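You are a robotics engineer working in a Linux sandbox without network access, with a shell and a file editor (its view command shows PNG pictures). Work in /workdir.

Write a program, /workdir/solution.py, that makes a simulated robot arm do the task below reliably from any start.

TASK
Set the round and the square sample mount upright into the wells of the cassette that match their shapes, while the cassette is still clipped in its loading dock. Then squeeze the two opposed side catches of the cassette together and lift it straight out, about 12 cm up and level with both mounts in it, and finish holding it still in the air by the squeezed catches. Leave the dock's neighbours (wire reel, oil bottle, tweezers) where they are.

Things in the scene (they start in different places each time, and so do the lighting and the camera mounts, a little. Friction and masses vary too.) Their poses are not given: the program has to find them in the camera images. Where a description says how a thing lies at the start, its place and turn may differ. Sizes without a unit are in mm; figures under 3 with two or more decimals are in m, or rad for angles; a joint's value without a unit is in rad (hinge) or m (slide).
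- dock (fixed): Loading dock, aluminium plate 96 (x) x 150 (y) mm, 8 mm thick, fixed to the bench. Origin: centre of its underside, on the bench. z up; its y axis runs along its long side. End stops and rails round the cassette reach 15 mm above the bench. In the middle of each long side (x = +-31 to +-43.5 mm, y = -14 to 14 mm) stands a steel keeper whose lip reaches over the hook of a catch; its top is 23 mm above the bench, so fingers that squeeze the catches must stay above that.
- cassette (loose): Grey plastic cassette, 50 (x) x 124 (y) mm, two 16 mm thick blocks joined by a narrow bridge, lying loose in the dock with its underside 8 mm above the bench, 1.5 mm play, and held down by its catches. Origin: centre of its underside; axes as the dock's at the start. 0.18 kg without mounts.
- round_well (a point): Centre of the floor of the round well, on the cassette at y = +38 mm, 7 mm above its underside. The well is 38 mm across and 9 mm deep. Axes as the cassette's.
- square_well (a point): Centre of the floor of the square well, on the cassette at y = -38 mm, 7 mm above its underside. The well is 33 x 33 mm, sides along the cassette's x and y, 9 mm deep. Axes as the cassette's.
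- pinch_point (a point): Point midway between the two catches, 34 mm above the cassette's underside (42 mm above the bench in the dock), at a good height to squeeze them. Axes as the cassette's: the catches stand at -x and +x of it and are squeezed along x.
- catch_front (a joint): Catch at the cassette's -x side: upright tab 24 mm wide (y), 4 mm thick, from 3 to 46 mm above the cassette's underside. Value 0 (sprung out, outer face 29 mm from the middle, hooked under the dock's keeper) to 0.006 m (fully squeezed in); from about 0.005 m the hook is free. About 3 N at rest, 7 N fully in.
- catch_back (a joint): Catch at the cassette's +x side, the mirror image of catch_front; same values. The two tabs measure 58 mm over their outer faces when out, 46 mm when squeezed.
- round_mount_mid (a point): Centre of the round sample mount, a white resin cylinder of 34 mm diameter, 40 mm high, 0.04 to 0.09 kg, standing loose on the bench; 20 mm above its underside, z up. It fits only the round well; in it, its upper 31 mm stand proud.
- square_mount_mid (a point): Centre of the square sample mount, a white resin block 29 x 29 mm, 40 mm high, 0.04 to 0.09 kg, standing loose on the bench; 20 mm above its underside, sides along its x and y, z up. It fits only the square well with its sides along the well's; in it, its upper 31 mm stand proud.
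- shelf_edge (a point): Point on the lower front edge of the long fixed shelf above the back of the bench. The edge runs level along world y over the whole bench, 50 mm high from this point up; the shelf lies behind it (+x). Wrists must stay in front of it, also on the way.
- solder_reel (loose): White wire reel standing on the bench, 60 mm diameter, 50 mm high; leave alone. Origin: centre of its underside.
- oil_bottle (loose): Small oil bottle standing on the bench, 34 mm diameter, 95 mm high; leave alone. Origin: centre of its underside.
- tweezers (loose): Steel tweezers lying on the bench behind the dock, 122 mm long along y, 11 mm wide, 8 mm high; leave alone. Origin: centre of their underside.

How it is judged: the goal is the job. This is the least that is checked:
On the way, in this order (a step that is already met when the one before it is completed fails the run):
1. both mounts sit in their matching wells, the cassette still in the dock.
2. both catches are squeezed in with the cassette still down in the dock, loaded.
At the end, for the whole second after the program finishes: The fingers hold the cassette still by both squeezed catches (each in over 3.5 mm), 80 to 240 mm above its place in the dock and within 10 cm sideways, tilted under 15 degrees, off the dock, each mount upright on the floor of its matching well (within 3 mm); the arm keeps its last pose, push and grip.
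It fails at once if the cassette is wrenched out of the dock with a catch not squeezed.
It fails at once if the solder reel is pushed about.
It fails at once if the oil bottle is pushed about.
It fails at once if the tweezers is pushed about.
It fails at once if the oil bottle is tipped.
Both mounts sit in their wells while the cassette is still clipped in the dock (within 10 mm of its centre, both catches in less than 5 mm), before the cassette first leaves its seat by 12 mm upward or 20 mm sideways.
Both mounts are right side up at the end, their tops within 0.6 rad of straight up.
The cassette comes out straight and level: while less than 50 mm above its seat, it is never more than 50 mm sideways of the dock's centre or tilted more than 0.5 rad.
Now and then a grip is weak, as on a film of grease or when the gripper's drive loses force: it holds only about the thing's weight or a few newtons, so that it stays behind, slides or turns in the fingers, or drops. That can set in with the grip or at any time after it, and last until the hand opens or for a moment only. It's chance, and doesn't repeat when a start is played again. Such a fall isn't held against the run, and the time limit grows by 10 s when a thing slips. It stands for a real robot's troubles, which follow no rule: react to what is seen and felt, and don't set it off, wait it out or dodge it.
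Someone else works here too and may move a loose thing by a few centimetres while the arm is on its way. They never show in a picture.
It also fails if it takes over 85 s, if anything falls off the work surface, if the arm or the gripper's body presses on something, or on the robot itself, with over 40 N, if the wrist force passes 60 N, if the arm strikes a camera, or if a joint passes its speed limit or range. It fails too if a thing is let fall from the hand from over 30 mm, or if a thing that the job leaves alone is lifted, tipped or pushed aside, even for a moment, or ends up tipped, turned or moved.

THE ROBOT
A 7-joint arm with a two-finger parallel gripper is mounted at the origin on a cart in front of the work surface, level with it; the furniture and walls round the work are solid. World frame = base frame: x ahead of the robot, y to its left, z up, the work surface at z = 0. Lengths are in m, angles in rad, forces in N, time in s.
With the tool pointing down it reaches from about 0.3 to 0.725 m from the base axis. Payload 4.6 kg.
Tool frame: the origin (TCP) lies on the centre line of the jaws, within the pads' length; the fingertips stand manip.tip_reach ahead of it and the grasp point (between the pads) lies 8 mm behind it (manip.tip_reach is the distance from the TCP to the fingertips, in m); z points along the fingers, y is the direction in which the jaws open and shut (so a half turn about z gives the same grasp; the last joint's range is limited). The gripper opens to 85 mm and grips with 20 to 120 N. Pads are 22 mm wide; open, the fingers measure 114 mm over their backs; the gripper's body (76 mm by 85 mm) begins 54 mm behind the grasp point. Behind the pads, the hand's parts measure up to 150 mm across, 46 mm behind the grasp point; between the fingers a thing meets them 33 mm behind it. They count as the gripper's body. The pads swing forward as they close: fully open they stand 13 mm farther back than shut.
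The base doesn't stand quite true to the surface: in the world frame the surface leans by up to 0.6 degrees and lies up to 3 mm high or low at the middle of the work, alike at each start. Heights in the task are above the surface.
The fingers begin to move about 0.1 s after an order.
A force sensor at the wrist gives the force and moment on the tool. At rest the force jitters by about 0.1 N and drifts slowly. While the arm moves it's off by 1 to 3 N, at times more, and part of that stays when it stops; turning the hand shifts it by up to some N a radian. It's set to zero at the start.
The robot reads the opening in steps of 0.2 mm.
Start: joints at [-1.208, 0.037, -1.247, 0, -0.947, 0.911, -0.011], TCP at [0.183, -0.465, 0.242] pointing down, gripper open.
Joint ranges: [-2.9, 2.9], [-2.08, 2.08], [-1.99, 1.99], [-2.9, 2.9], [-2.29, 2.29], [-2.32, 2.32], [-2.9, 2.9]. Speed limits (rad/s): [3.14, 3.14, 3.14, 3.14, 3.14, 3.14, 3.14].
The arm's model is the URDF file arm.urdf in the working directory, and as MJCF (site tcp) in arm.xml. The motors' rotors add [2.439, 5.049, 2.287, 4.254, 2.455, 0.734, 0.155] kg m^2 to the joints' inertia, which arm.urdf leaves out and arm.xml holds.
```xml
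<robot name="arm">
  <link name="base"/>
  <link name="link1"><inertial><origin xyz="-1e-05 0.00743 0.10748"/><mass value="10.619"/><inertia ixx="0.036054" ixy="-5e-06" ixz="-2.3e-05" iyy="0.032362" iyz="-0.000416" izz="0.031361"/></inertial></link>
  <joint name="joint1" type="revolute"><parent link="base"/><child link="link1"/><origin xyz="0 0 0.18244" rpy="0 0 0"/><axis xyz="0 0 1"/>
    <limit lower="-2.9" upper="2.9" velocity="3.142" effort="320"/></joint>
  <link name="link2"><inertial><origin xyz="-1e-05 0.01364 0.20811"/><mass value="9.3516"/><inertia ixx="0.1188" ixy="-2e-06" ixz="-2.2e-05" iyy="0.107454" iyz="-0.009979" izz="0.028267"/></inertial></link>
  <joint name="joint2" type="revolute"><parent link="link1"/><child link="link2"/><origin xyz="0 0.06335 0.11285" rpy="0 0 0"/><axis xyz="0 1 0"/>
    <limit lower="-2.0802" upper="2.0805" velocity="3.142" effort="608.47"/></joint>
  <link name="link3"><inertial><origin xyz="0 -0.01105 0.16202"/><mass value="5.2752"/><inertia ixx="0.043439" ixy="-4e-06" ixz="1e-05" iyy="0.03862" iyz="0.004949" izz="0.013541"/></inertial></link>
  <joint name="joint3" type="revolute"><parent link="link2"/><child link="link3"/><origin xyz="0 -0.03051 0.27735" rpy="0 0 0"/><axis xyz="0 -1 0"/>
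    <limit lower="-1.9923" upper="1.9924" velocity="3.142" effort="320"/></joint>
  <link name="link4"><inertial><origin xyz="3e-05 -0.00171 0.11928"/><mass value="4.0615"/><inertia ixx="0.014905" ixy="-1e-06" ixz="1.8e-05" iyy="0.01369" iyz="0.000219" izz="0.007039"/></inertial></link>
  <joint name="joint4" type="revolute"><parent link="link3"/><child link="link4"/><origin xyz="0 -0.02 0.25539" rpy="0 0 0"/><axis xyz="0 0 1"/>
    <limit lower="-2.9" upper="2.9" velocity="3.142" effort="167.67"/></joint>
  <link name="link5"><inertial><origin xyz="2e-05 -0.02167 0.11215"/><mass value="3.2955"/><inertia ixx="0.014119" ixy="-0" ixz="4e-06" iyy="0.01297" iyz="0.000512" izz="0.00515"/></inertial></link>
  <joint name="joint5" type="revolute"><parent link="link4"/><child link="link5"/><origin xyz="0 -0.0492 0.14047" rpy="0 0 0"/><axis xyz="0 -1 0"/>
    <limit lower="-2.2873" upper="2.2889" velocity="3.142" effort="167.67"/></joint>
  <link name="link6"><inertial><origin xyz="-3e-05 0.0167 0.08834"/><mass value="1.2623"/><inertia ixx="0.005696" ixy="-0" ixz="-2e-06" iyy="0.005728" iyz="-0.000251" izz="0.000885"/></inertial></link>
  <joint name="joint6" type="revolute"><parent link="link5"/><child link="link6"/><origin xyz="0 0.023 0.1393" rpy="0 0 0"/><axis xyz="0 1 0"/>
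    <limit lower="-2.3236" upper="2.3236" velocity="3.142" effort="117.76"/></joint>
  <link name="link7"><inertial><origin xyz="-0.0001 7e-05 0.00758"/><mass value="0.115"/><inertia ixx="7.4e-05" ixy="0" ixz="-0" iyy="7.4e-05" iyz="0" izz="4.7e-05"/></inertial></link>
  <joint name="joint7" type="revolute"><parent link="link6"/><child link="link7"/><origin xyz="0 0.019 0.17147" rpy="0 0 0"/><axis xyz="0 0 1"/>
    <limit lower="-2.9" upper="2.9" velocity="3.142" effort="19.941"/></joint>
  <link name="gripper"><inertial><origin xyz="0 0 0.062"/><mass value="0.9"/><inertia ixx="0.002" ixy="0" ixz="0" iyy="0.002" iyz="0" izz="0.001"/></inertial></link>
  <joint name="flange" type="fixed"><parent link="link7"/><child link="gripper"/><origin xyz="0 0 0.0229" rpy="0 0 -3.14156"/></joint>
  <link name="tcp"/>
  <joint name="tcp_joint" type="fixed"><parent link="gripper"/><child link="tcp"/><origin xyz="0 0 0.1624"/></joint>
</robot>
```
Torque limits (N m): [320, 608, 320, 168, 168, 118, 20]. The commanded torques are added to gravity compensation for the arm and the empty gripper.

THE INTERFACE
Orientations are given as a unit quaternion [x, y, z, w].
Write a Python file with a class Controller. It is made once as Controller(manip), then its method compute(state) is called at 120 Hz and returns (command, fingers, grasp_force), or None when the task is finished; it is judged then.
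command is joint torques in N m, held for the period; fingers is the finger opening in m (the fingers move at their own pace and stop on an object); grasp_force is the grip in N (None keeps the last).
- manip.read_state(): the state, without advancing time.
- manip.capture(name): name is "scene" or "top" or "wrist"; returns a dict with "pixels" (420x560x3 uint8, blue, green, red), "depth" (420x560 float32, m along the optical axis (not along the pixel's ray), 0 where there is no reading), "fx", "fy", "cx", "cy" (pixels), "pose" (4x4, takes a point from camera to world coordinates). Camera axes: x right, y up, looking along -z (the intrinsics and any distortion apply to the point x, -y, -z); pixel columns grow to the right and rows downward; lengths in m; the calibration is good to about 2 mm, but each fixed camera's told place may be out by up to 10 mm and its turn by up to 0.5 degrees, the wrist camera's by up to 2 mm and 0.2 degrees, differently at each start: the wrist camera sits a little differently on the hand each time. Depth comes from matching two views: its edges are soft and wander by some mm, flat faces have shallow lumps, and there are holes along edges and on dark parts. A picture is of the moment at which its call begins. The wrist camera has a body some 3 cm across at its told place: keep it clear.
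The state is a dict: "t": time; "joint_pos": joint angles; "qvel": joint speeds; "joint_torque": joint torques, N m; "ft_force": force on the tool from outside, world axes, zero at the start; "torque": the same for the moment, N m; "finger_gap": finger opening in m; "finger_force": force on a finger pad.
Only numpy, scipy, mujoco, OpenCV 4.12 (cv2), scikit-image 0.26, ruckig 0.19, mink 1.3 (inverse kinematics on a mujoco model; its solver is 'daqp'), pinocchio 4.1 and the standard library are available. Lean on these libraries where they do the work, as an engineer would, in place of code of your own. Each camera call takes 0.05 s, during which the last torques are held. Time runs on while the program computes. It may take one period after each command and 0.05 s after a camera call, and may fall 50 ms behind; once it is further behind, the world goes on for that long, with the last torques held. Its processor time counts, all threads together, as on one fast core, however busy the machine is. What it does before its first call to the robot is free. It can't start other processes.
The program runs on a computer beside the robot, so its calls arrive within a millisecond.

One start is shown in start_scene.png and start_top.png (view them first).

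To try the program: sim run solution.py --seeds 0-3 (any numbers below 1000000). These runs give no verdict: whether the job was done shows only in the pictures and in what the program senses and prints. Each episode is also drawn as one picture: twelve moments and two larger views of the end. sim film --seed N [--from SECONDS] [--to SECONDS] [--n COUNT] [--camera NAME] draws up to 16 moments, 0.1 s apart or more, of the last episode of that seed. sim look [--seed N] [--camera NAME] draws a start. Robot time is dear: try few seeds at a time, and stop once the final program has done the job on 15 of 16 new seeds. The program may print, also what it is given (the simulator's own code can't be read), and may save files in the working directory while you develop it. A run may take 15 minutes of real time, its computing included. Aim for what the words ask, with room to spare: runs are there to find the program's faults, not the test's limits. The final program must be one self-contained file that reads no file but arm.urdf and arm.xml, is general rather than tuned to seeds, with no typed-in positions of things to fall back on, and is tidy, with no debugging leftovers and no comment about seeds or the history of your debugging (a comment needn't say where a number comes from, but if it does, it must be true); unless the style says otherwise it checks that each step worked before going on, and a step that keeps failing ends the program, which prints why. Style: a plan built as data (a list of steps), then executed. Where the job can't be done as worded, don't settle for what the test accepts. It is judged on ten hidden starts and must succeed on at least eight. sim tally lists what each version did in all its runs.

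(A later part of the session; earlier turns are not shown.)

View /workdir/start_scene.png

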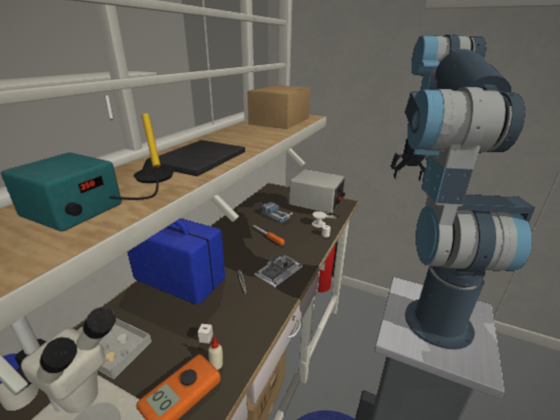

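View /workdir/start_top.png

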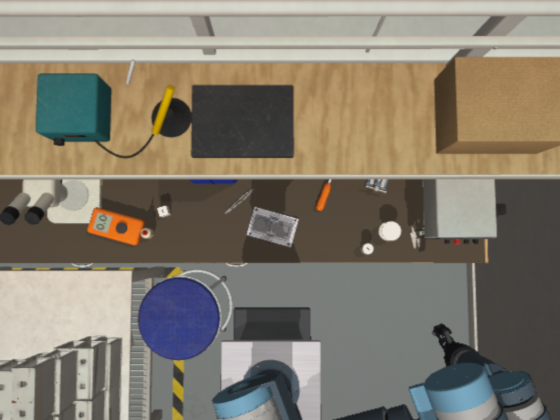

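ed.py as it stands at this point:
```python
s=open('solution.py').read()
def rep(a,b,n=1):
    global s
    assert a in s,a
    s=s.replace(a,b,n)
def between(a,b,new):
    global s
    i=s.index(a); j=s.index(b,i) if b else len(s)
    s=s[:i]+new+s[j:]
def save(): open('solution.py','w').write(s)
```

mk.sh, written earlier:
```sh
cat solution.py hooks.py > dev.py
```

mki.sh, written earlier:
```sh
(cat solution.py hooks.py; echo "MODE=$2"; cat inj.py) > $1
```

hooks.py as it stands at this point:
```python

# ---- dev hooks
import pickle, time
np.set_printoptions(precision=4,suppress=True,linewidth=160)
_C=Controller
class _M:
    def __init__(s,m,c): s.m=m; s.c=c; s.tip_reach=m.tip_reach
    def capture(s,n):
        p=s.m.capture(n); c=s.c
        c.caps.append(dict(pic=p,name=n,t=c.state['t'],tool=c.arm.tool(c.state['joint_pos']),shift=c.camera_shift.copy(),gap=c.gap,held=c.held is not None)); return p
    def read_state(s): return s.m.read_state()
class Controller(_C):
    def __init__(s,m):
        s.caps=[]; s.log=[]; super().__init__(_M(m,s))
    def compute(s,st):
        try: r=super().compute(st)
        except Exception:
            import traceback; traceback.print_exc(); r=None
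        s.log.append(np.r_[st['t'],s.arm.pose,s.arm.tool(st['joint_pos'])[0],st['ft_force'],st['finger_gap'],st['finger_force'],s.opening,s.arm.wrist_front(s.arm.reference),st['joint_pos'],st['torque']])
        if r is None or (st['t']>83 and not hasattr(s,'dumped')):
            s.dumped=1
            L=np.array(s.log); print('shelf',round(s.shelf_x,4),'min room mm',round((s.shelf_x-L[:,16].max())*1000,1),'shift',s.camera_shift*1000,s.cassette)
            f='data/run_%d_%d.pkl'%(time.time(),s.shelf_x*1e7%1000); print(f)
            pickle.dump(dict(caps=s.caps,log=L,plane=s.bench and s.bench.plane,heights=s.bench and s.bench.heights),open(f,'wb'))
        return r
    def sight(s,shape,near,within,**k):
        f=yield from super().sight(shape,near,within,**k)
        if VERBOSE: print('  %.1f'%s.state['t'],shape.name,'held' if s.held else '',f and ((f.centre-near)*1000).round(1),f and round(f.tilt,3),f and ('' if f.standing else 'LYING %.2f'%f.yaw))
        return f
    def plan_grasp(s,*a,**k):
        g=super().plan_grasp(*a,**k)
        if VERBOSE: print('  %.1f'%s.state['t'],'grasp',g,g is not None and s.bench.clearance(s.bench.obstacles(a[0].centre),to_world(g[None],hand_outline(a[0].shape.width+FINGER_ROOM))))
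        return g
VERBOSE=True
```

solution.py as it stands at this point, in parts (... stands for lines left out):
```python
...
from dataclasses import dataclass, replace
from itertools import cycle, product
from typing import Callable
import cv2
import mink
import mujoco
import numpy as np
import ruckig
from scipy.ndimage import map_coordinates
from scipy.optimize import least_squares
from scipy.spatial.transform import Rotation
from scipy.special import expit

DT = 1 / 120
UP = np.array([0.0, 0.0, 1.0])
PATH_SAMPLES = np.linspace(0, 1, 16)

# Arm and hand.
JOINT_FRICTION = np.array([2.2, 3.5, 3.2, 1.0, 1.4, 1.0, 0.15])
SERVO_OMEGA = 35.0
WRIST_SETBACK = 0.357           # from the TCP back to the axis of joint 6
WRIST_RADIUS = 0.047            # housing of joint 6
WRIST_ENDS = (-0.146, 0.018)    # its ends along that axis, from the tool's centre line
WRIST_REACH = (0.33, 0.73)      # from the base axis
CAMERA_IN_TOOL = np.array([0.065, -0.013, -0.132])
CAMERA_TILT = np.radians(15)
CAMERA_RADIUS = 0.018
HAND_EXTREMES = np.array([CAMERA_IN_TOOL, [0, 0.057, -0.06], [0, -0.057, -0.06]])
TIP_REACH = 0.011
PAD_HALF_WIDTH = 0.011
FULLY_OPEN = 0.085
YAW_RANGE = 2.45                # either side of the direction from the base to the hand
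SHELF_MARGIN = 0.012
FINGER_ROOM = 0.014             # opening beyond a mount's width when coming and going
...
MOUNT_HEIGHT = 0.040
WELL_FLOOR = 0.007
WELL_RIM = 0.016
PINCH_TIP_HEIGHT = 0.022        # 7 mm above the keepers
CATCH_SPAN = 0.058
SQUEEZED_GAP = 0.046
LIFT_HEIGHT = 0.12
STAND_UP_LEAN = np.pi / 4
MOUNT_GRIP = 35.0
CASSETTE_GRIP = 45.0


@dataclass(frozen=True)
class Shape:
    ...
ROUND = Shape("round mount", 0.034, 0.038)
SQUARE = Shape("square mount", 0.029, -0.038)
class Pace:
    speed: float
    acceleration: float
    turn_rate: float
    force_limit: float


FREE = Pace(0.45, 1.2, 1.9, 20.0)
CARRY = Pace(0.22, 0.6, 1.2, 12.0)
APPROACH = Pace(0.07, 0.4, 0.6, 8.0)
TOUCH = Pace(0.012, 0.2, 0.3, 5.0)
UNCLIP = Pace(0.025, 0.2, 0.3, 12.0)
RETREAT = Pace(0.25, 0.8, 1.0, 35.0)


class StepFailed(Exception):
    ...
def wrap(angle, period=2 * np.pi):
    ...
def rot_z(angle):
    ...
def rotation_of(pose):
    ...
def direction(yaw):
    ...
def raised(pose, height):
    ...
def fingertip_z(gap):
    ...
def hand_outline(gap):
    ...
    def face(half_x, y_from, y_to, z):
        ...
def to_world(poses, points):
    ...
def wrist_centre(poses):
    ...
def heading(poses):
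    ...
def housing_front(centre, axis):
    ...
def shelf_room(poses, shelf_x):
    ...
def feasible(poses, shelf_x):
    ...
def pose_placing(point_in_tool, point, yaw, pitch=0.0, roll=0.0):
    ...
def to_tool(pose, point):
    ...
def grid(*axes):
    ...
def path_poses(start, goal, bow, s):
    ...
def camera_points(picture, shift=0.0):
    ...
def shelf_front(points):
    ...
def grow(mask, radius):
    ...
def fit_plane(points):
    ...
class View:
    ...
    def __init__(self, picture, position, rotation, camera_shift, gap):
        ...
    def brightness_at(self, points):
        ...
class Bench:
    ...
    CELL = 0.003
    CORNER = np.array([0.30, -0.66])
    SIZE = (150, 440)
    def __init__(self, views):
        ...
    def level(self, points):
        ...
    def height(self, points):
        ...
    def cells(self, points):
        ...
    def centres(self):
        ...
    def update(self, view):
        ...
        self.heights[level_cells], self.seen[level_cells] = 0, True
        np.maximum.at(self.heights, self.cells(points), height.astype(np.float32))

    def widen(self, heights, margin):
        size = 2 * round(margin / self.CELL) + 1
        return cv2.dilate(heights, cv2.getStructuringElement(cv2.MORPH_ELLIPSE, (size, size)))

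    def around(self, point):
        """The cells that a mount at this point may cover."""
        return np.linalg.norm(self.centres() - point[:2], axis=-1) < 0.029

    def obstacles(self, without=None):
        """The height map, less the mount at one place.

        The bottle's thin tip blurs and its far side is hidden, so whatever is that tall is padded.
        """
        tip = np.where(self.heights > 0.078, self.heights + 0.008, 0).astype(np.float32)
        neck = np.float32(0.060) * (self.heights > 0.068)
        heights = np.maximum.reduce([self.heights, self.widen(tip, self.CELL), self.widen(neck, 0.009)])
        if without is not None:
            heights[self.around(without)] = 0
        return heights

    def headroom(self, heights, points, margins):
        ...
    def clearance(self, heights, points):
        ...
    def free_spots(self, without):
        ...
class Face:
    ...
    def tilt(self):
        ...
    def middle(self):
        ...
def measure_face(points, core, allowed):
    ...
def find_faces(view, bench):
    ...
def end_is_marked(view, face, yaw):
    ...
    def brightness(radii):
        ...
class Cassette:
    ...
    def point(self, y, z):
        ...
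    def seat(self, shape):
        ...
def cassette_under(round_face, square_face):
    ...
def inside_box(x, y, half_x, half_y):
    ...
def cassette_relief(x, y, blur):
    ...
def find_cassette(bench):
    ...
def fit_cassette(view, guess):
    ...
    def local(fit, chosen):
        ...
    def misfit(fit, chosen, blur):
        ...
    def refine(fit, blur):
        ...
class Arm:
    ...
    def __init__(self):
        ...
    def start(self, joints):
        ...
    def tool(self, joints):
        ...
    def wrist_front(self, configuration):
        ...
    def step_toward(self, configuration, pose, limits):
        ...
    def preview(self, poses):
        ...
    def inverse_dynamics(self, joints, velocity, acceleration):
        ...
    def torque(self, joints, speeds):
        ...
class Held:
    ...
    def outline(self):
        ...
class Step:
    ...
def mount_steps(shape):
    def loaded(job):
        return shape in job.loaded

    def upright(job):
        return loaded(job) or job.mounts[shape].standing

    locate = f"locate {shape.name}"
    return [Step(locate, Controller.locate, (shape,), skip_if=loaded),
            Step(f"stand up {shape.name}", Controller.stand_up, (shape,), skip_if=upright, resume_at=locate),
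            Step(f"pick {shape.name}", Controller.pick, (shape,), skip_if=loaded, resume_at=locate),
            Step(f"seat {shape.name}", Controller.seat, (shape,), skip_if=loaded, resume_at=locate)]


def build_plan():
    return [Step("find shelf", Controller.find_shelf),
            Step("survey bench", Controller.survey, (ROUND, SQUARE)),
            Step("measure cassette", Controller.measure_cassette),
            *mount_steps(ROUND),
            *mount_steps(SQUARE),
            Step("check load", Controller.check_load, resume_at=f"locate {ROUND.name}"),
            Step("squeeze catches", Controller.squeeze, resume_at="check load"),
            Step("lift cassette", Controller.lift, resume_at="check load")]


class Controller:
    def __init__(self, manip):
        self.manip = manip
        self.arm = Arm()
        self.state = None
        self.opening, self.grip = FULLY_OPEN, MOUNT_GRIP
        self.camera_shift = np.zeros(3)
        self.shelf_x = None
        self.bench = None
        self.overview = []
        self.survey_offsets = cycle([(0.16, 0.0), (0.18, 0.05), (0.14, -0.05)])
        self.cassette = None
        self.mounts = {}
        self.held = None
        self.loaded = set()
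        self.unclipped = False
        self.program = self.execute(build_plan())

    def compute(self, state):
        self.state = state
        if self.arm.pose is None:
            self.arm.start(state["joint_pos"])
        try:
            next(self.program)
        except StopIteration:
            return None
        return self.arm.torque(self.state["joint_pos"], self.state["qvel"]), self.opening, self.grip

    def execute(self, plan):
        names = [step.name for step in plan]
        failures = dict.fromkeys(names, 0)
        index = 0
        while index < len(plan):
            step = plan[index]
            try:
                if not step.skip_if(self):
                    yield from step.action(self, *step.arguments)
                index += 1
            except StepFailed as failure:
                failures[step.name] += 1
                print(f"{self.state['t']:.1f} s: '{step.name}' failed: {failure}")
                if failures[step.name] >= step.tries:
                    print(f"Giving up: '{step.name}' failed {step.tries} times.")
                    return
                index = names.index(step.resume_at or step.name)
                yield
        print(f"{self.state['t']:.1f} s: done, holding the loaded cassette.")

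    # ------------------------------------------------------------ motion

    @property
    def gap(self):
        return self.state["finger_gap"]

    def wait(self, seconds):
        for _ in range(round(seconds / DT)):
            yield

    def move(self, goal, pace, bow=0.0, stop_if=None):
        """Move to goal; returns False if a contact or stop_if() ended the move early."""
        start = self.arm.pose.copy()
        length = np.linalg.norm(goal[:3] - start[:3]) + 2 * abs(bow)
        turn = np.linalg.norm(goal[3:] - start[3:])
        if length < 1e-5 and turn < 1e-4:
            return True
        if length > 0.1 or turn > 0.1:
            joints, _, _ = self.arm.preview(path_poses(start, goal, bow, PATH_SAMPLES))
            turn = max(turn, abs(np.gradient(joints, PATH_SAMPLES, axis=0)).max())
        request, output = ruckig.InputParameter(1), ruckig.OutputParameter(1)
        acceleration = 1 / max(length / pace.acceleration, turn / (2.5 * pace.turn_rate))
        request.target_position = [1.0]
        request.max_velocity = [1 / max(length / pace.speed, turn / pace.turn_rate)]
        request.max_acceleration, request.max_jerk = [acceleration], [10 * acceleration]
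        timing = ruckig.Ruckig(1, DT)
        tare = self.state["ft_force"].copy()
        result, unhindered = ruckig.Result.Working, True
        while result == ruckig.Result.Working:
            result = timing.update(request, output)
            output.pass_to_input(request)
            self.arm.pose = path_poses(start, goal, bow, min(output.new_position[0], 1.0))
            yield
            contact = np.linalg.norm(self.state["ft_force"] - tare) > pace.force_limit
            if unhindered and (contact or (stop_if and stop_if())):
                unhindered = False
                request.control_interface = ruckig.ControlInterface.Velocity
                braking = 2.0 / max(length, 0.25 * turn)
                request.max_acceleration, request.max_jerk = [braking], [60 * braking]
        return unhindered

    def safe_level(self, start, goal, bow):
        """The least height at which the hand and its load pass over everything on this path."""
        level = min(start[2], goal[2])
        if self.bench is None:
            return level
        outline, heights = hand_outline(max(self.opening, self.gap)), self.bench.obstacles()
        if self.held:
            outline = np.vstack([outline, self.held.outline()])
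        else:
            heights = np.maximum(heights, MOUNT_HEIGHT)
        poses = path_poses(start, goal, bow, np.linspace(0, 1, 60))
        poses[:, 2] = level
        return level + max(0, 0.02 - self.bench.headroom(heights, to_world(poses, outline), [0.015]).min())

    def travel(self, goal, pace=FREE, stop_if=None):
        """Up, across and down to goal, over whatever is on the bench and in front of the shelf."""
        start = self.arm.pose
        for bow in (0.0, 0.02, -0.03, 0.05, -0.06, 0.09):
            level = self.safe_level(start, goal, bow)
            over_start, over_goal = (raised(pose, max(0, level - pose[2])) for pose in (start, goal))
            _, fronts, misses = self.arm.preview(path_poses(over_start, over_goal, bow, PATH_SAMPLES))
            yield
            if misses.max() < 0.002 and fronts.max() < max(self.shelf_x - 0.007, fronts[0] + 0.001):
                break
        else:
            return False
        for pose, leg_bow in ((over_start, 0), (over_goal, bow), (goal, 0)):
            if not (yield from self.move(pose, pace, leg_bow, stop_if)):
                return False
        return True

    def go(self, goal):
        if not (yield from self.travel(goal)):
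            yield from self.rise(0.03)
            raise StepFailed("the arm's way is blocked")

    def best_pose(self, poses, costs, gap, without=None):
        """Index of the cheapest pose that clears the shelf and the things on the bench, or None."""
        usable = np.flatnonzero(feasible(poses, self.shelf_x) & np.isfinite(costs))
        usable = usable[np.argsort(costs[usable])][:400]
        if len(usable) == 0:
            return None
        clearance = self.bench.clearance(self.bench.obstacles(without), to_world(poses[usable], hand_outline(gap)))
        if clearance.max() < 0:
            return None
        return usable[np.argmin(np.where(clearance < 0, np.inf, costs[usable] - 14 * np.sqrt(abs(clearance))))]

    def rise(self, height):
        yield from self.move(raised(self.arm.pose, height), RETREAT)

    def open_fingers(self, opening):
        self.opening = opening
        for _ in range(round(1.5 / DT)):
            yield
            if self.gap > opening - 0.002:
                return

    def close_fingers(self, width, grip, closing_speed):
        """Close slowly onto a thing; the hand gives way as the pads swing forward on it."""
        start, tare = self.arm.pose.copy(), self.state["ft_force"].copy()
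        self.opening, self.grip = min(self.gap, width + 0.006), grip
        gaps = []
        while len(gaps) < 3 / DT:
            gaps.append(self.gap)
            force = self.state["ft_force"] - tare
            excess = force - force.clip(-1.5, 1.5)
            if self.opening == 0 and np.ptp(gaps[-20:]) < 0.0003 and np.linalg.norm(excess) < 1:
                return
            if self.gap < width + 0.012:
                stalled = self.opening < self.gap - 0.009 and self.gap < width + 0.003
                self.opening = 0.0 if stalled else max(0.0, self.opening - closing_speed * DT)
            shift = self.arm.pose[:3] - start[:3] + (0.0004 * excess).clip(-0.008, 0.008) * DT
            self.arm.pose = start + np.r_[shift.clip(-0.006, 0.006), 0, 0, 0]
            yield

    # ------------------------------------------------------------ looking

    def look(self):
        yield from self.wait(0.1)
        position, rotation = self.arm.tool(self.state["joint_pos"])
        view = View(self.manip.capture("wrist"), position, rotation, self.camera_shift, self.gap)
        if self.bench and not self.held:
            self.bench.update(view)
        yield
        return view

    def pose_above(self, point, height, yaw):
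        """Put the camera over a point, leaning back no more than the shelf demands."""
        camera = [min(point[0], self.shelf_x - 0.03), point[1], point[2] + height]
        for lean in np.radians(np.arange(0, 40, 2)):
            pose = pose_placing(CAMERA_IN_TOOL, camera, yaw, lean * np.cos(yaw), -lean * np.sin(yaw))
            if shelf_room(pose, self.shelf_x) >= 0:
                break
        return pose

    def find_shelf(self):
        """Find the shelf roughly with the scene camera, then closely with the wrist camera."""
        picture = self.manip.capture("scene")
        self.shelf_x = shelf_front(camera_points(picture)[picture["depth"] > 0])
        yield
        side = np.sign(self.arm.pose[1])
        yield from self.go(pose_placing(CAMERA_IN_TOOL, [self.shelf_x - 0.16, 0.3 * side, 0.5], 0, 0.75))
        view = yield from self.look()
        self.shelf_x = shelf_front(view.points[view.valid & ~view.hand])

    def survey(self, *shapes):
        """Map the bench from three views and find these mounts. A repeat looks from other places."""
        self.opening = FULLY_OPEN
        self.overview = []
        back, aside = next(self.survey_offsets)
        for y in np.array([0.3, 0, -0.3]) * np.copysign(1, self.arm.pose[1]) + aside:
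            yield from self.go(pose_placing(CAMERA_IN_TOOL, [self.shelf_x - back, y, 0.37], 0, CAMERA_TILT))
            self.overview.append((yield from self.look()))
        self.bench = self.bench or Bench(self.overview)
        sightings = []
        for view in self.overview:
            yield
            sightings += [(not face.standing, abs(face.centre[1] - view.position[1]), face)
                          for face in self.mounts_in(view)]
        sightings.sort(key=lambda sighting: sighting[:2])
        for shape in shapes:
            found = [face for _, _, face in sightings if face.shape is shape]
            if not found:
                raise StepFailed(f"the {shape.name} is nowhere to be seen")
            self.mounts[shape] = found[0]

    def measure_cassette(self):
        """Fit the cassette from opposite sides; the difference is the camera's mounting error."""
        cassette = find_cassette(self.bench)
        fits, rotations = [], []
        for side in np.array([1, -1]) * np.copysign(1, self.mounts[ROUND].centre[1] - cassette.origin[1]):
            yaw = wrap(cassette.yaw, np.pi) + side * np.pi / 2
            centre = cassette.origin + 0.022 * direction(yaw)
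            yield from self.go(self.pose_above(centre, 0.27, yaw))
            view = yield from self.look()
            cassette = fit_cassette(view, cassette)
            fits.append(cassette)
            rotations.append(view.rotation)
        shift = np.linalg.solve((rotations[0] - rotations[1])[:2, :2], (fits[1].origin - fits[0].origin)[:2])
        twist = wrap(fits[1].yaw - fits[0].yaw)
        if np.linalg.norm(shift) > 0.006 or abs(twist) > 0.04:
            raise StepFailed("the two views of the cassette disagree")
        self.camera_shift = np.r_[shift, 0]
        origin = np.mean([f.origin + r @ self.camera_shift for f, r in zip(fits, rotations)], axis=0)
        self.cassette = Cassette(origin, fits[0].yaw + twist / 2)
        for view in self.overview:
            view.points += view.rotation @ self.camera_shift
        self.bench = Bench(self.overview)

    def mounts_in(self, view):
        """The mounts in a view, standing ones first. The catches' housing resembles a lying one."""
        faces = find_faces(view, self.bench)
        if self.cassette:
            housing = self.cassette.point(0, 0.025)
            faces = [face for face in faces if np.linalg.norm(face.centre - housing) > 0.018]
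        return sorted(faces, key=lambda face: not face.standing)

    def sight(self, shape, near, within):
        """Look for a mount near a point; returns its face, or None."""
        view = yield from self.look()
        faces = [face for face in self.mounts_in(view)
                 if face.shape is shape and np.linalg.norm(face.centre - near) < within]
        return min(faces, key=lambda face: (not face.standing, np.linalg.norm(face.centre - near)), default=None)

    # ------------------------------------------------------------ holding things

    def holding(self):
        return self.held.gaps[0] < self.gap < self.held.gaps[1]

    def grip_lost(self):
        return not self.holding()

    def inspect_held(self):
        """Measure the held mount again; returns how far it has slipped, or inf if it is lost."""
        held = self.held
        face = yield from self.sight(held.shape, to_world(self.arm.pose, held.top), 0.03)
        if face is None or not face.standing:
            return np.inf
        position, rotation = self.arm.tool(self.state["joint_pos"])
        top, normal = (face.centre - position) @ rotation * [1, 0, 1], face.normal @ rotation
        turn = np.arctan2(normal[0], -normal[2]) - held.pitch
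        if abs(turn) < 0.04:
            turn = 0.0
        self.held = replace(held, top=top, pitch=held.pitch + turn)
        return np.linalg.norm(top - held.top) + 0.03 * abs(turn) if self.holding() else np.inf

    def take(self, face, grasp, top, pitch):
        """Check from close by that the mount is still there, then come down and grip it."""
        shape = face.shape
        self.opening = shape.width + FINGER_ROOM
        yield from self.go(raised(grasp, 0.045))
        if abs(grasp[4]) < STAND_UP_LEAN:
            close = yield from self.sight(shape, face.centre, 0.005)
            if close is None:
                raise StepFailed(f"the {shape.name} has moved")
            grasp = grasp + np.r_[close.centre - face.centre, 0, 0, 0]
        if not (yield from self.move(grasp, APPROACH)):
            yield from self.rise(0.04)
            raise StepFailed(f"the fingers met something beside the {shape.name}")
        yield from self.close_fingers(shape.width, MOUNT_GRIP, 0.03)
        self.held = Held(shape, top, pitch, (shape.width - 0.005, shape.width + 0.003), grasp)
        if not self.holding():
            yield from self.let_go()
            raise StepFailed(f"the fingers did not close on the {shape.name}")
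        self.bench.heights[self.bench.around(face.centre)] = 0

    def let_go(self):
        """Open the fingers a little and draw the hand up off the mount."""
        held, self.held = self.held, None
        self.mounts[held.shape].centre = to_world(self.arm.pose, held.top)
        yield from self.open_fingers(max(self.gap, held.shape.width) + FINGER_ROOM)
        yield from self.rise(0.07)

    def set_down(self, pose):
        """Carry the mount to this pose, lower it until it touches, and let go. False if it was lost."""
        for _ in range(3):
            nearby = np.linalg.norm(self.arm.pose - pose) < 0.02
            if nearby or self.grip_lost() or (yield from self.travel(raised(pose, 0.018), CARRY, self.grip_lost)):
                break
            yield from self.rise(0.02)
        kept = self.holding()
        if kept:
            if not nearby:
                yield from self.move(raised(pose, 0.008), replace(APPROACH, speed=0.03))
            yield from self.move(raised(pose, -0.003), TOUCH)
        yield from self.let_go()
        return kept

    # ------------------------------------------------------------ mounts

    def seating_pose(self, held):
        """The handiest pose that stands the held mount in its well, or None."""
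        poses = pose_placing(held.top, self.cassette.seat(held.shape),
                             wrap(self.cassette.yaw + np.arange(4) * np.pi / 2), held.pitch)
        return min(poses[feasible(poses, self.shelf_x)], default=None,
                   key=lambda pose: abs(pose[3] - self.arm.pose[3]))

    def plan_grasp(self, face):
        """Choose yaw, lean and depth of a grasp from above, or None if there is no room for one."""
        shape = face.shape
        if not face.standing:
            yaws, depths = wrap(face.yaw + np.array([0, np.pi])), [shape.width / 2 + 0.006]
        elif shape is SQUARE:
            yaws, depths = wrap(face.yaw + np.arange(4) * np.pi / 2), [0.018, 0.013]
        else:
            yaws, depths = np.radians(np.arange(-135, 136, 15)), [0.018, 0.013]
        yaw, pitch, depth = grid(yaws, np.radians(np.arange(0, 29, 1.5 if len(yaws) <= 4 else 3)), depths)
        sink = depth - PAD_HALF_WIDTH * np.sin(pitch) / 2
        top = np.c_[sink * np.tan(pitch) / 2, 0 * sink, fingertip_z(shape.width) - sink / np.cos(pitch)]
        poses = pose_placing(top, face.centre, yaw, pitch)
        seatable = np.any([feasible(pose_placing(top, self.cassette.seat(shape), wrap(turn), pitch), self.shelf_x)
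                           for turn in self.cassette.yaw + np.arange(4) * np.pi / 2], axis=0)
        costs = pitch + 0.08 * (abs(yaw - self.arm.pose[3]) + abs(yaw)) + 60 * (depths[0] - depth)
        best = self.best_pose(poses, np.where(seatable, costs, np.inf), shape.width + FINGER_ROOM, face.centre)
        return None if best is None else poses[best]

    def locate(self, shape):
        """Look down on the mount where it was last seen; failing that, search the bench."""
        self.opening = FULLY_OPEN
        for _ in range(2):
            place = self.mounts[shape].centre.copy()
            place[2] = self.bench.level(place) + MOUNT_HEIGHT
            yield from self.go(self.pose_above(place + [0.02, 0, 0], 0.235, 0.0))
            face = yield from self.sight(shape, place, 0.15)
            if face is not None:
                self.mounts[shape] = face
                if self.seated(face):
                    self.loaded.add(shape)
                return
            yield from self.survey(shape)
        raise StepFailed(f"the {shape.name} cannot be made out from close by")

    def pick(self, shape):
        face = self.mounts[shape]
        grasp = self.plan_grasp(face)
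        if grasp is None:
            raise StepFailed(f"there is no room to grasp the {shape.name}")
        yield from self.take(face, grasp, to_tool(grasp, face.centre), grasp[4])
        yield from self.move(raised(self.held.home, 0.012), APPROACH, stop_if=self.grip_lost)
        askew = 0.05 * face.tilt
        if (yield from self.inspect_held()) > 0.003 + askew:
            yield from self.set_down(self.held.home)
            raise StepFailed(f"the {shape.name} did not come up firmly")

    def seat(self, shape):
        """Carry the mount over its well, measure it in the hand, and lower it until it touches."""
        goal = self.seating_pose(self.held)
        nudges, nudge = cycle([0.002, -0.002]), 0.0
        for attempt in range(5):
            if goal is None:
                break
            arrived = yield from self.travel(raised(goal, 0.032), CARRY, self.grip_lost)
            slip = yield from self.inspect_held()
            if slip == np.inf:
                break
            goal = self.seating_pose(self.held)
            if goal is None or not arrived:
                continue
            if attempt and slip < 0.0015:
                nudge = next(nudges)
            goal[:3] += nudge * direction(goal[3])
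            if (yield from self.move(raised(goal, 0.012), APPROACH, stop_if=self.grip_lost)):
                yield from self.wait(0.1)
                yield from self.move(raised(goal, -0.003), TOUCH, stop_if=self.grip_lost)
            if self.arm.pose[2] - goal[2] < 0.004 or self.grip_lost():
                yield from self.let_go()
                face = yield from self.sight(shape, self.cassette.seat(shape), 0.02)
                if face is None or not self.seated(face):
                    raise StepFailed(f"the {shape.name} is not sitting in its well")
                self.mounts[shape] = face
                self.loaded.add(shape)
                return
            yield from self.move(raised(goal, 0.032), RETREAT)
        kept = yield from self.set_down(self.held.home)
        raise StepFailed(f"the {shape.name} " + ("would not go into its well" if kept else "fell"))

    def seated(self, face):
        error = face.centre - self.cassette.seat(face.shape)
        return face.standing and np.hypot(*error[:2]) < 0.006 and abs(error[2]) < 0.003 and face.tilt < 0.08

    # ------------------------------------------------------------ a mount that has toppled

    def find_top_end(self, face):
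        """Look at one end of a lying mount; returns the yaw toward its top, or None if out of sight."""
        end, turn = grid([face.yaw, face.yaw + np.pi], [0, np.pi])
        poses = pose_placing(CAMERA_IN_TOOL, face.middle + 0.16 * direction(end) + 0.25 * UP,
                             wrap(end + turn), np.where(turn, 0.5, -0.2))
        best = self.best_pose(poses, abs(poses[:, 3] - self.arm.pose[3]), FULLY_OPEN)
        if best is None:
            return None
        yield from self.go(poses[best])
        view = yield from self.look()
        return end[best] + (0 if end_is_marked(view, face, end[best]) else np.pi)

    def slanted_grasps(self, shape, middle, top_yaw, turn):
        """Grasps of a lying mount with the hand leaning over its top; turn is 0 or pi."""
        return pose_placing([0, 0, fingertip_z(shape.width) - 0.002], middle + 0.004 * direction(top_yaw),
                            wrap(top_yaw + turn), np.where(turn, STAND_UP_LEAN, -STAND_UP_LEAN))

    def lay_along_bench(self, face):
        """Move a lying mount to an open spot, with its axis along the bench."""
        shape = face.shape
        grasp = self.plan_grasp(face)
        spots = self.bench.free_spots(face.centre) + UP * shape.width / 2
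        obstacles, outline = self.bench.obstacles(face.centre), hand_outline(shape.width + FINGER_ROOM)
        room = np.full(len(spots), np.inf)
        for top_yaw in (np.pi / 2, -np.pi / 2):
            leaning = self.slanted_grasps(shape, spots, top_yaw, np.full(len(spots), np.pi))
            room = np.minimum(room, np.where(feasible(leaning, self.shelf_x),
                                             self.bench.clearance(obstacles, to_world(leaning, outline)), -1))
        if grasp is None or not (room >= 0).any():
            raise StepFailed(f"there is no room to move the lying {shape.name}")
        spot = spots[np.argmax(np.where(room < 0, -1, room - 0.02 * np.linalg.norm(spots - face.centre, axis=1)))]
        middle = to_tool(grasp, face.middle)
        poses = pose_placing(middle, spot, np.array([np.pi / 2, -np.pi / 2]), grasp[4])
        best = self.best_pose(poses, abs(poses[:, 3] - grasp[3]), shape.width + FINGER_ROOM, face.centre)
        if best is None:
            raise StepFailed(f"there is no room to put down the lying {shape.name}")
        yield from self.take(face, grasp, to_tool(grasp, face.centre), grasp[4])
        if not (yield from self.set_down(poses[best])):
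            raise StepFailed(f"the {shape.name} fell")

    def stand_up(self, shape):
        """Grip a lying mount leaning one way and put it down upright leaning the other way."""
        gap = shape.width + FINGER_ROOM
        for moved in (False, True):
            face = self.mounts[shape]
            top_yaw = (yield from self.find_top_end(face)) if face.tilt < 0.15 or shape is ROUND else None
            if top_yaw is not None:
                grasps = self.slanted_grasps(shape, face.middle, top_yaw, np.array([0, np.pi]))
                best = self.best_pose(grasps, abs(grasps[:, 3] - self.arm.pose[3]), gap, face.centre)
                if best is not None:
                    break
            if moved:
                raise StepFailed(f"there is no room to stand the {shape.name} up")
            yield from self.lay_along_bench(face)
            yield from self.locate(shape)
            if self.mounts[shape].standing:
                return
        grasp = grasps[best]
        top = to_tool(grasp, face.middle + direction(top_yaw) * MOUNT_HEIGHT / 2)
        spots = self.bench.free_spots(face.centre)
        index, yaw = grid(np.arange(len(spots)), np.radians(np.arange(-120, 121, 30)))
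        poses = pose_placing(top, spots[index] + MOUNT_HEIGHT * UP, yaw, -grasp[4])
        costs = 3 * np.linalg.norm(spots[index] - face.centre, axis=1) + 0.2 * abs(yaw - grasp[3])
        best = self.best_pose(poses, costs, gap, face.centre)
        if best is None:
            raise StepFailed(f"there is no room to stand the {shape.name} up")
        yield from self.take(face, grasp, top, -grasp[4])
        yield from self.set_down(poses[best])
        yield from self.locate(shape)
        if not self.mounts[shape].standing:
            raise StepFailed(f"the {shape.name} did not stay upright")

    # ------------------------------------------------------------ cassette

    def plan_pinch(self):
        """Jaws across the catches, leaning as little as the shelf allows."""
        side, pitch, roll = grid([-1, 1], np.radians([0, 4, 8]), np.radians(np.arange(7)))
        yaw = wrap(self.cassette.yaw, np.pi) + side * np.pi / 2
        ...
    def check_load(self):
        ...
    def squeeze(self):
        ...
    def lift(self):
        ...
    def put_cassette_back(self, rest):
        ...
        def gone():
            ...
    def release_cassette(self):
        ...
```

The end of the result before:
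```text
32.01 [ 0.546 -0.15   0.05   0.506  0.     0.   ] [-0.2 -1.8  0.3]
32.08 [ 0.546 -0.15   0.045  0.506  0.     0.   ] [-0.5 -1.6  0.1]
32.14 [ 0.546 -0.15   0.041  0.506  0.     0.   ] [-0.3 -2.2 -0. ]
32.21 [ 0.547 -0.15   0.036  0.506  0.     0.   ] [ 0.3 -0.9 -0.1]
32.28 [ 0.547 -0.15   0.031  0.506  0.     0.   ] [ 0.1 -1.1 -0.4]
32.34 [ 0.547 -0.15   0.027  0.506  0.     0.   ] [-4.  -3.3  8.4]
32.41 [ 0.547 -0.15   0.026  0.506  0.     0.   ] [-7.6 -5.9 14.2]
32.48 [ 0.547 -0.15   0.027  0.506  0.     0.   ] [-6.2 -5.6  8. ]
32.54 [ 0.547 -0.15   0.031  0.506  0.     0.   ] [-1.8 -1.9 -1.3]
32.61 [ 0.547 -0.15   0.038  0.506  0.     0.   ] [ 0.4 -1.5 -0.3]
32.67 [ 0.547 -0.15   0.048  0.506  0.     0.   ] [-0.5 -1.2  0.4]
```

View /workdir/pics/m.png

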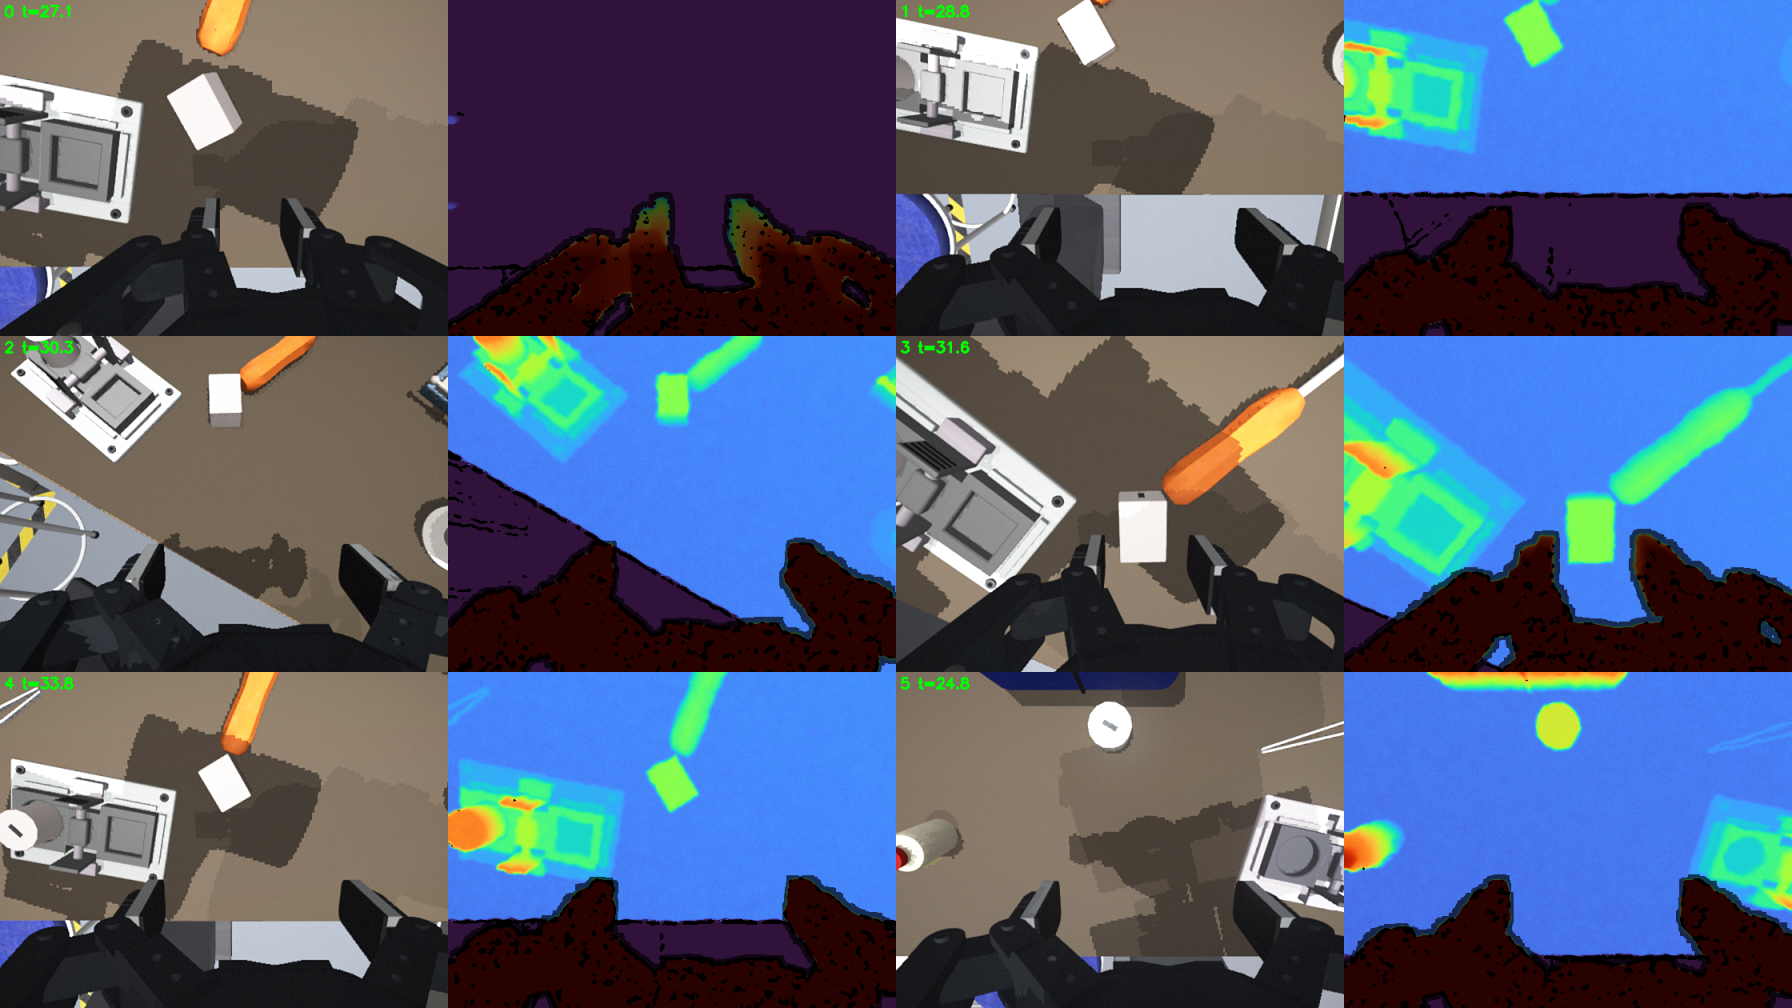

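```bash
cd /workdir; python - <<'E'
from ed import *
import ed
between("    def around(self","    def obstacles",'''    def around(self, face):
        """The cells that this mount may cover."""
        x, y = np.moveaxis((self.centres() - face.centre[:2]) @ rot_z(face.yaw)[:2, :2], -1, 0)
        if face.standing:
            return np.hypot(x, y) < 0.028
        return inside_box(x, y, MOUNT_HEIGHT / 2, face.shape.width / 2) > -0.005

''')
rep("less the mount at one place.","less one mount.")
s=ed.s
s=s.replace("FINGER_ROOM, face.centre)","FINGER_ROOM, face)").replace("gap, face.centre)","gap, face)").replace("free_spots(face.centre)","free_spots(face)").replace("obstacles(face.centre)","obstacles(face)").replace("around(face.centre)","around(face)")
ed.s=s
between("    def plan_grasp(self","    def locate",'''    def plan_grasp(self, face, for_seating=False):
        """Choose yaw, lean and depth of a grasp from above, or None if there is no room for one."""
        shape = face.shape
        yaws, pitches = wrap(face.yaw + np.arange(4) * np.pi / 2), np.arange(0, 40, 1.5)
        depths, shifts = [0.018, 0.013], [0.0]
        if not face.standing:
            yaws, pitches, shifts = yaws[::2], pitches[::3], [0.0, 0.006, -0.006, 0.012, -0.012]
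            depths = [0.023, 0.020] if shape is ROUND else [0.020, 0.015, 0.010]
        elif shape is ROUND:
            yaws, pitches = np.radians(np.arange(-135, 136, 15)), pitches[::2]
        yaw, pitch, depth, shift = grid(yaws, np.radians(pitches), depths, shifts)
        sink = depth - PAD_HALF_WIDTH * np.sin(pitch) / 2
        top = np.c_[sink * np.tan(pitch) / 2, 0 * sink, fingertip_z(shape.width) - sink / np.cos(pitch)]
        poses = pose_placing(top, face.centre + shift[:, None] * direction(yaw), yaw, pitch)
        costs = pitch + 0.08 * (abs(yaw - self.arm.pose[3]) + abs(yaw)) + 60 * (depths[0] - depth + abs(shift) / 2)
        if for_seating:
            seatable = [feasible(pose_placing(top, self.cassette.seat(shape), wrap(turn), pitch), self.shelf_x)
                        for turn in self.cassette.yaw + np.arange(4) * np.pi / 2]
            costs[~np.any(seatable, axis=0) | (pitch > MOST_SEATING_LEAN)] = np.inf
        best = self.best_pose(poses, costs, shape.width + FINGER_ROOM, face)
        return None if best is None else poses[best]

    def move_to_the_open(self, face, grasp, top, pitch):
        """Grip a mount and put it down upright on a clear part of the bench."""
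        spots = self.bench.free_spots(face)
        index, yaw = grid(np.arange(len(spots)), np.radians(np.arange(-120, 121, 30)))
        poses = pose_placing(top, spots[index] + MOUNT_HEIGHT * UP, yaw, pitch)
        costs = (3 * np.linalg.norm(spots[index] - face.centre, axis=1) + 0.2 * abs(yaw - grasp[3])
                 + 20 * (spots[index, 0] - self.shelf_x + 0.08).clip(0))
        best = self.best_pose(poses, costs, face.shape.width + FINGER_ROOM, face)
        if best is None:
            raise StepFailed(f"there is no room to put the {face.shape.name} down")
        yield from self.take(face, grasp, top, pitch)
        yield from self.set_down(poses[best])
        yield from self.locate(face.shape)
        if not self.mounts[face.shape].standing:
            raise StepFailed(f"the {face.shape.name} did not stay upright")

    def fetch(self, shape):
        """Bring out a mount that needs more lean than the hand can have at the well."""
        face = self.mounts[shape]
        grasp = self.plan_grasp(face)
        if grasp is None:
            raise StepFailed(f"there is no room to grasp the {shape.name}")
        yield from self.move_to_the_open(face, grasp, to_tool(grasp, face.centre), grasp[4])

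''')
rep('''        grasp = self.plan_grasp(face)
        if grasp is None:
            raise StepFailed(f"there is no room to grasp the {shape.name}")
        yield from self.take(''','''        grasp = self.plan_grasp(face, for_seating=True)
        if grasp is None:
            raise StepFailed(f"there is no room to grasp the {shape.name}")
        yield from self.take(''')
between("        spots = self.bench.free_spots(face)\n        index, yaw = grid(np.arange(len(spots)), np.radians(np.arange(-120, 121, 30)))\n        poses = pose_placing(top, spots[index] + MOUNT_HEIGHT * UP, yaw, -grasp[4])","    # ------------------------------------------------------------ cassette","        yield from self.move_to_the_open(face, grasp, top, -grasp[4])\n\n")
rep("STAND_UP_LEAN = ","MOST_SEATING_LEAN = 0.48\nSTAND_UP_LEAN = ")
rep('''    locate = f"locate''','''    def handy(job):
        return loaded(job) or job.plan_grasp(job.mounts[shape], for_seating=True) is not None

    locate = f"locate''')
rep('''            Step(f"pick {''','''            Step(f"fetch {shape.name}", Controller.fetch, (shape,), skip_if=handy, resume_at=locate),
            Step(f"pick {''')
# low carry
between("    def safe_level","    def travel",'''    def safe_levels(self, poses):
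        """The least height at which the hand and its load pass over everything, at each of these poses."""
        if self.bench is None:
            return poses[:, 2]
        outline, heights = hand_outline(max(self.opening, self.gap)), self.bench.obstacles()
        if self.held:
            outline = np.vstack([outline, self.held.outline()])
        else:
            heights = np.maximum(heights, MOUNT_HEIGHT)
        return poses[:, 2] + 0.02 - self.bench.headroom(heights, to_world(poses, outline), [0.015])[0]

''')
rep("            level = self.safe_level(start, goal, bow)\n","            level = self.safe_levels(path_poses(start, goal, bow, FINE_SAMPLES)).max() if self.bench else 0.0\n")
rep("        if self.bench is None:\n            return poses[:, 2]\n","")
rep("PATH_SAMPLES = np.linspace(0, 1, 16)","PATH_SAMPLES = np.linspace(0, 1, 16)\nFINE_SAMPLES = np.linspace(0, 1, 60)")
rep('''    def go(self''','''    def carry(self, goal):
        """Travel with a mount, staying low while the bench is clear so that a fall would be short."""
        poses = path_poses(self.arm.pose, goal, 0.0, FINE_SAMPLES)
        levels = np.maximum.accumulate(self.safe_levels(poses))
        last_low = np.sum(levels < levels[0] + 0.005) - 1
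        waypoint = raised(poses[last_low], levels[last_low] - poses[last_low, 2])
        if (np.linalg.norm(waypoint[:2] - poses[0, :2]) > 0.04 and levels[-1] > waypoint[2] + 0.015
                and feasible(waypoint, self.shelf_x)):
            if not (yield from self.travel(waypoint, CARRY, self.grip_lost)):
                return False
        return (yield from self.travel(goal, CARRY, self.grip_lost))

    def go(self''')
rep("self.travel(raised(goal, 0.032), CARRY, self.grip_lost)","self.carry(raised(goal, 0.032))")
rep("self.travel(raised(pose, 0.018), CARRY, self.grip_lost)","self.carry(raised(pose, 0.018))")
rep("CARRY = Pace(0.22,","CARRY = Pace(0.18,")
save()
h=open('hooks.py').read().replace("obstacles(a[0].centre)","obstacles(a[0])"); open('hooks.py','w').write(h)
E
sh mk.sh; sh mki.sh inj1.py "dict(drop='square',after=1.0,cas=0.06,dur=0.4,gap=0.07)"; sh mki.sh inj2.py "dict(topple='round',yaw=0.1,cas=0.03,dur=2.5,gap=0.0575)"
sim run inj1.py --seeds 5; sim run inj2.py --seeds 4
```

```text
seed 5: stopped at 83.01 s: the program stopped with an error, or used up its computing time (83.01 s, 0.18 s of it while the program computed)
  peaks (forces smoothed over 0.04 s; joint_speed as a share of its limit): {'wrist_N': 14.75, 'joint_speed': 0.6}
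  printed:
    Traceback (most recent call last):
      File "/workdir/inj1.py", line 1287, in compute
        r=super().compute(st)
      File "/workdir/inj1.py", line 1270, in compute
        pickle.dump(dict(caps=s.caps,log=L,plane=s.bench and s.bench.plane,heights=s.bench and s.bench.heights),open(f,'wb'))
        ~~~~~~~~~~~^^^^^^^^^^^^^^^^^^^^^^^^^^^^^^^^^^^^^^^^^^^^^^^^^^^^^^^^^^^^^^^^^^^^^^^^^^^^^^^^^^^^^^^^^^^^^^^^^^^^^^^^^^
    OSError: [Errno 27] File too large
      11.9 round mount  [-0.3  0.5 -2.5] 0.011 
      11.9 grasp [0.4409 0.2762 0.0328 0.     0.     0.    ] [0.018]
      11.9 grasp [0.4409 0.2762 0.0328 0.     0.     0.    ] [0.018]
      12.7 round mount  [-0.   0.3 -0.2] 0.004 
      15.0 round mount held [ 0.6  0.2 -0.6] 0.006 
      19.1 round mount held [-0.1  0.3  0.1] 0.005 
      22.0 round mount  [ 0.1  0.4 -0.2] 0.008 
      23.4 square mount  [-0.2  1.3 -2.4] 0.011 
      23.4 grasp [ 0.4682 -0.314   0.0351  0.2039  0.      0.    ] [0.018]
      23.4 grasp [ 0.4682 -0.314   0.0351  0.2039  0.      0.    ] [0.018]
      24.2 square mount  [-0.1  0.4 -0.2] 0.005 
      26.5 square mount held [ 0.8 -0.2 -0.5] 0.008 
    INJECT drop 27.4667 [ 0.4761 -0.2435  0.0595  0.0927  0.     -0.    ]
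      27.9 square mount held [  0.1   1.5 -24.2] 0.025 
      28.1 square mount held None None None
    29.2 s: 'seat square mount' failed: the square mount fell
      29.9 square mount  [-0.8  3.9 -2.4] 0.016 
      29.9 grasp [ 0.4802 -0.2047  0.0349  0.0076  0.      0.    ] [0.018]
      29.9 grasp [ 0.4802 -0.2047  0.0349  0.0076  0.      0.    ] [0.018]
      30.7 square mount  [ 0.2  0.2 -0.2] 0.007 
      32.9 square mount held [  0.4  -0.  -12.1] 0.008 
    35.2 s: 'pick square mount' failed: the square mount did not come up firmly
      36.0 square mount  [-0.2  0.  -2.4] 0.014 
      36.0 grasp [ 0.4807 -0.2045  0.0349  0.0132  0.      0.    ] [0.018]
      36.0 grasp [ 0.4807 -0.2045  0.0349  0.0132  0.      0.    ] [0.018]
      36.8 square mount  [-0.2  0.4 -0.2] 0.006 
      39.0 square mount held [ 0.5 -0.3 -0.4] 0.01 
      42.3 square mount held [-0.1 -0.2  0.1] 0.01 
      45.4 square mount  [-0.2  0.3 -0.1] 0.012 
      50.6 square mount held [-1.4 -0.7 -0.3] 0.008 
      51.3 square mount held [-1.   0.8 -0.1] 0.007 
      52.2 square mount held [-1.2 -0.  -0.1] 0.008 
    INJECT cassette 52.6417
      53.0 square mount held None None None
    54.6 s: 'lift cassette' failed: the cassette did not come up firmly
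    55.2 s: 'check load' failed: the round mount is not in its well
      56.8 round mount  [ 0.3  0.4 17.8] 0.229 
      56.8 grasp [ 0.5038  0.0153  0.0542 -1.5708  0.      0.    ] [0.009]
      56.8 grasp [ 0.5038  0.0153  0.0542 -1.5708  0.      0.    ] [0.009]
      58.4 round mount  [-0.2 -0.6 -0.2] 0.227 
      60.7 round mount held [-1.8  0.2 -1.3] 0.223 
      62.9 round mount held [-1.8  0.2  0.1] 0.215 
      65.2 round mount held [-1.7  0.4  0.1] 0.21 
      67.6 round mount held [-1.7  0.3  0.1] 0.211 
      69.9 round mount held [-1.6  0.3  0.1] 0.208 
      72.2 round mount held [-1.7  0.3  0.1] 0.212 
    77.3 s: 'seat round mount' failed: the round mount would not go into its well
      78.8 round mount  [ 0.7  0.3 16.9] 0.185 
      78.8 grasp [ 0.5043  0.0152  0.0532 -1.5708  0.      0.    ] [0.009]
      78.8 grasp [ 0.5043  0.0152  0.0532 -1.5708  0.      0.    ] [0.009]
      80.4 round mount  [-0.2 -1.  -0.1] 0.187 
    shelf 0.6231 min room mm 60.5 shift [-0.8846 -1.2441  0.    ] Cassette(origin=array([ 0.5053, -0.0236,  0.0106]), yaw=np.float64(-0.19733984884635003), dip=0.0)
    data/run_1799223769_393.pkl
seed 5 drawn, picture: /workdir/pics/film_17_5.png
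1 run
seed 4: ran (76.15 s, 0.17 s of it while the program computed)
  peaks (forces smoothed over 0.04 s; joint_speed as a share of its limit): {'wrist_N': 14.5, 'joint_speed': 0.74}
  printed:
      11.9 round mount  [ 0.7 -1.2 -2.1] 0.008 
      11.9 grasp [0.5832 0.1552 0.0334 0.2618 0.2094 0.    ] [0.018]
      11.9 grasp [0.5832 0.1552 0.0334 0.2618 0.2094 0.    ] [0.018]
      12.8 round mount  [0.5 0.6 0.1] 0.007 
      15.0 round mount held [ 0.2 -0.  -0.5] 0.005 
    INJECT topple 22.525
      22.7 round mount held None None None
    23.6 s: 'seat round mount' failed: the round mount fell
      24.9 round mount  [44.3  7.4 -2. ] 0.002 
      24.9 grasp None False
      24.9 grasp [0.6285 0.1633 0.0323 0.     0.5236 0.    ] [0.009]
      26.1 round mount  [0.7 0.6 0.5] 0.001 
      35.8 round mount  [-0.5 -0.3 -2.2] 0.007 
      35.8 grasp [0.5319 0.1602 0.0328 0.     0.0524 0.    ] [0.018]
      36.6 round mount  [0.7 0.5 0. ] 0.008 
      38.8 round mount held [-0.3 -0.2 -0.4] 0.004 
      42.3 round mount held [ 0.  -0.1  0.1] 0.009 
      45.2 round mount  [-0.1 -0.5 -0. ] 0.008 
      46.4 square mount  [ 1.6  1.2 -2.2] 0.005 
      46.4 grasp [ 0.5327 -0.2191  0.034  -0.5186  0.      0.    ] [0.018]
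      46.4 grasp [ 0.5327 -0.2191  0.034  -0.5186  0.      0.    ] [0.018]
      47.3 square mount  [ 0.4 -0.1  0. ] 0.005 
      49.5 square mount held [-0.1 -0.8 -0.4] 0.007 
      53.0 square mount held [-0.1 -0.7  0.1] 0.007 
      55.8 square mount  [-0.1 -0.  -0. ] 0.016 
      60.9 square mount held [-1.5 -0.6 -0.1] 0.009 
      61.6 square mount held [-1.3  0.4 -0.1] 0.007 
      62.6 square mount held [-1.2  0.1 -0.2] 0.006 
    INJECT cassette 62.8167
      63.2 square mount held [-1.3  0.1  3.4] 0.005 
    66.1 s: 'lift cassette' failed: the cassette did not come up firmly
      71.5 square mount held [-1.1 -0.3 -3.3] 0.002 
      72.3 square mount held [-1.2  0.2 -0.2] 0.004 
      73.2 square mount held [-1.2  0.1 -0.1] 0.005 
      74.3 square mount held [-1.2  0.2 -0.1] 0.002 
      74.8 square mount held [-1.2  0.3  0. ] 0.004 
    74.8 s: done, holding the loaded cassette.
    shelf 0.6232 min room mm 19.9 shift [ 0.1622 -0.4441  0.    ] Cassette(origin=array([ 0.5094, -0.0414,  0.0194]), yaw=np.float64(-0.21318628358593597), dip=np.float64(0.0007833860769298862))
    data/run_1799223837_927.pkl
seed 4 drawn, picture: /workdir/pics/film_18_4.png
1 run
```

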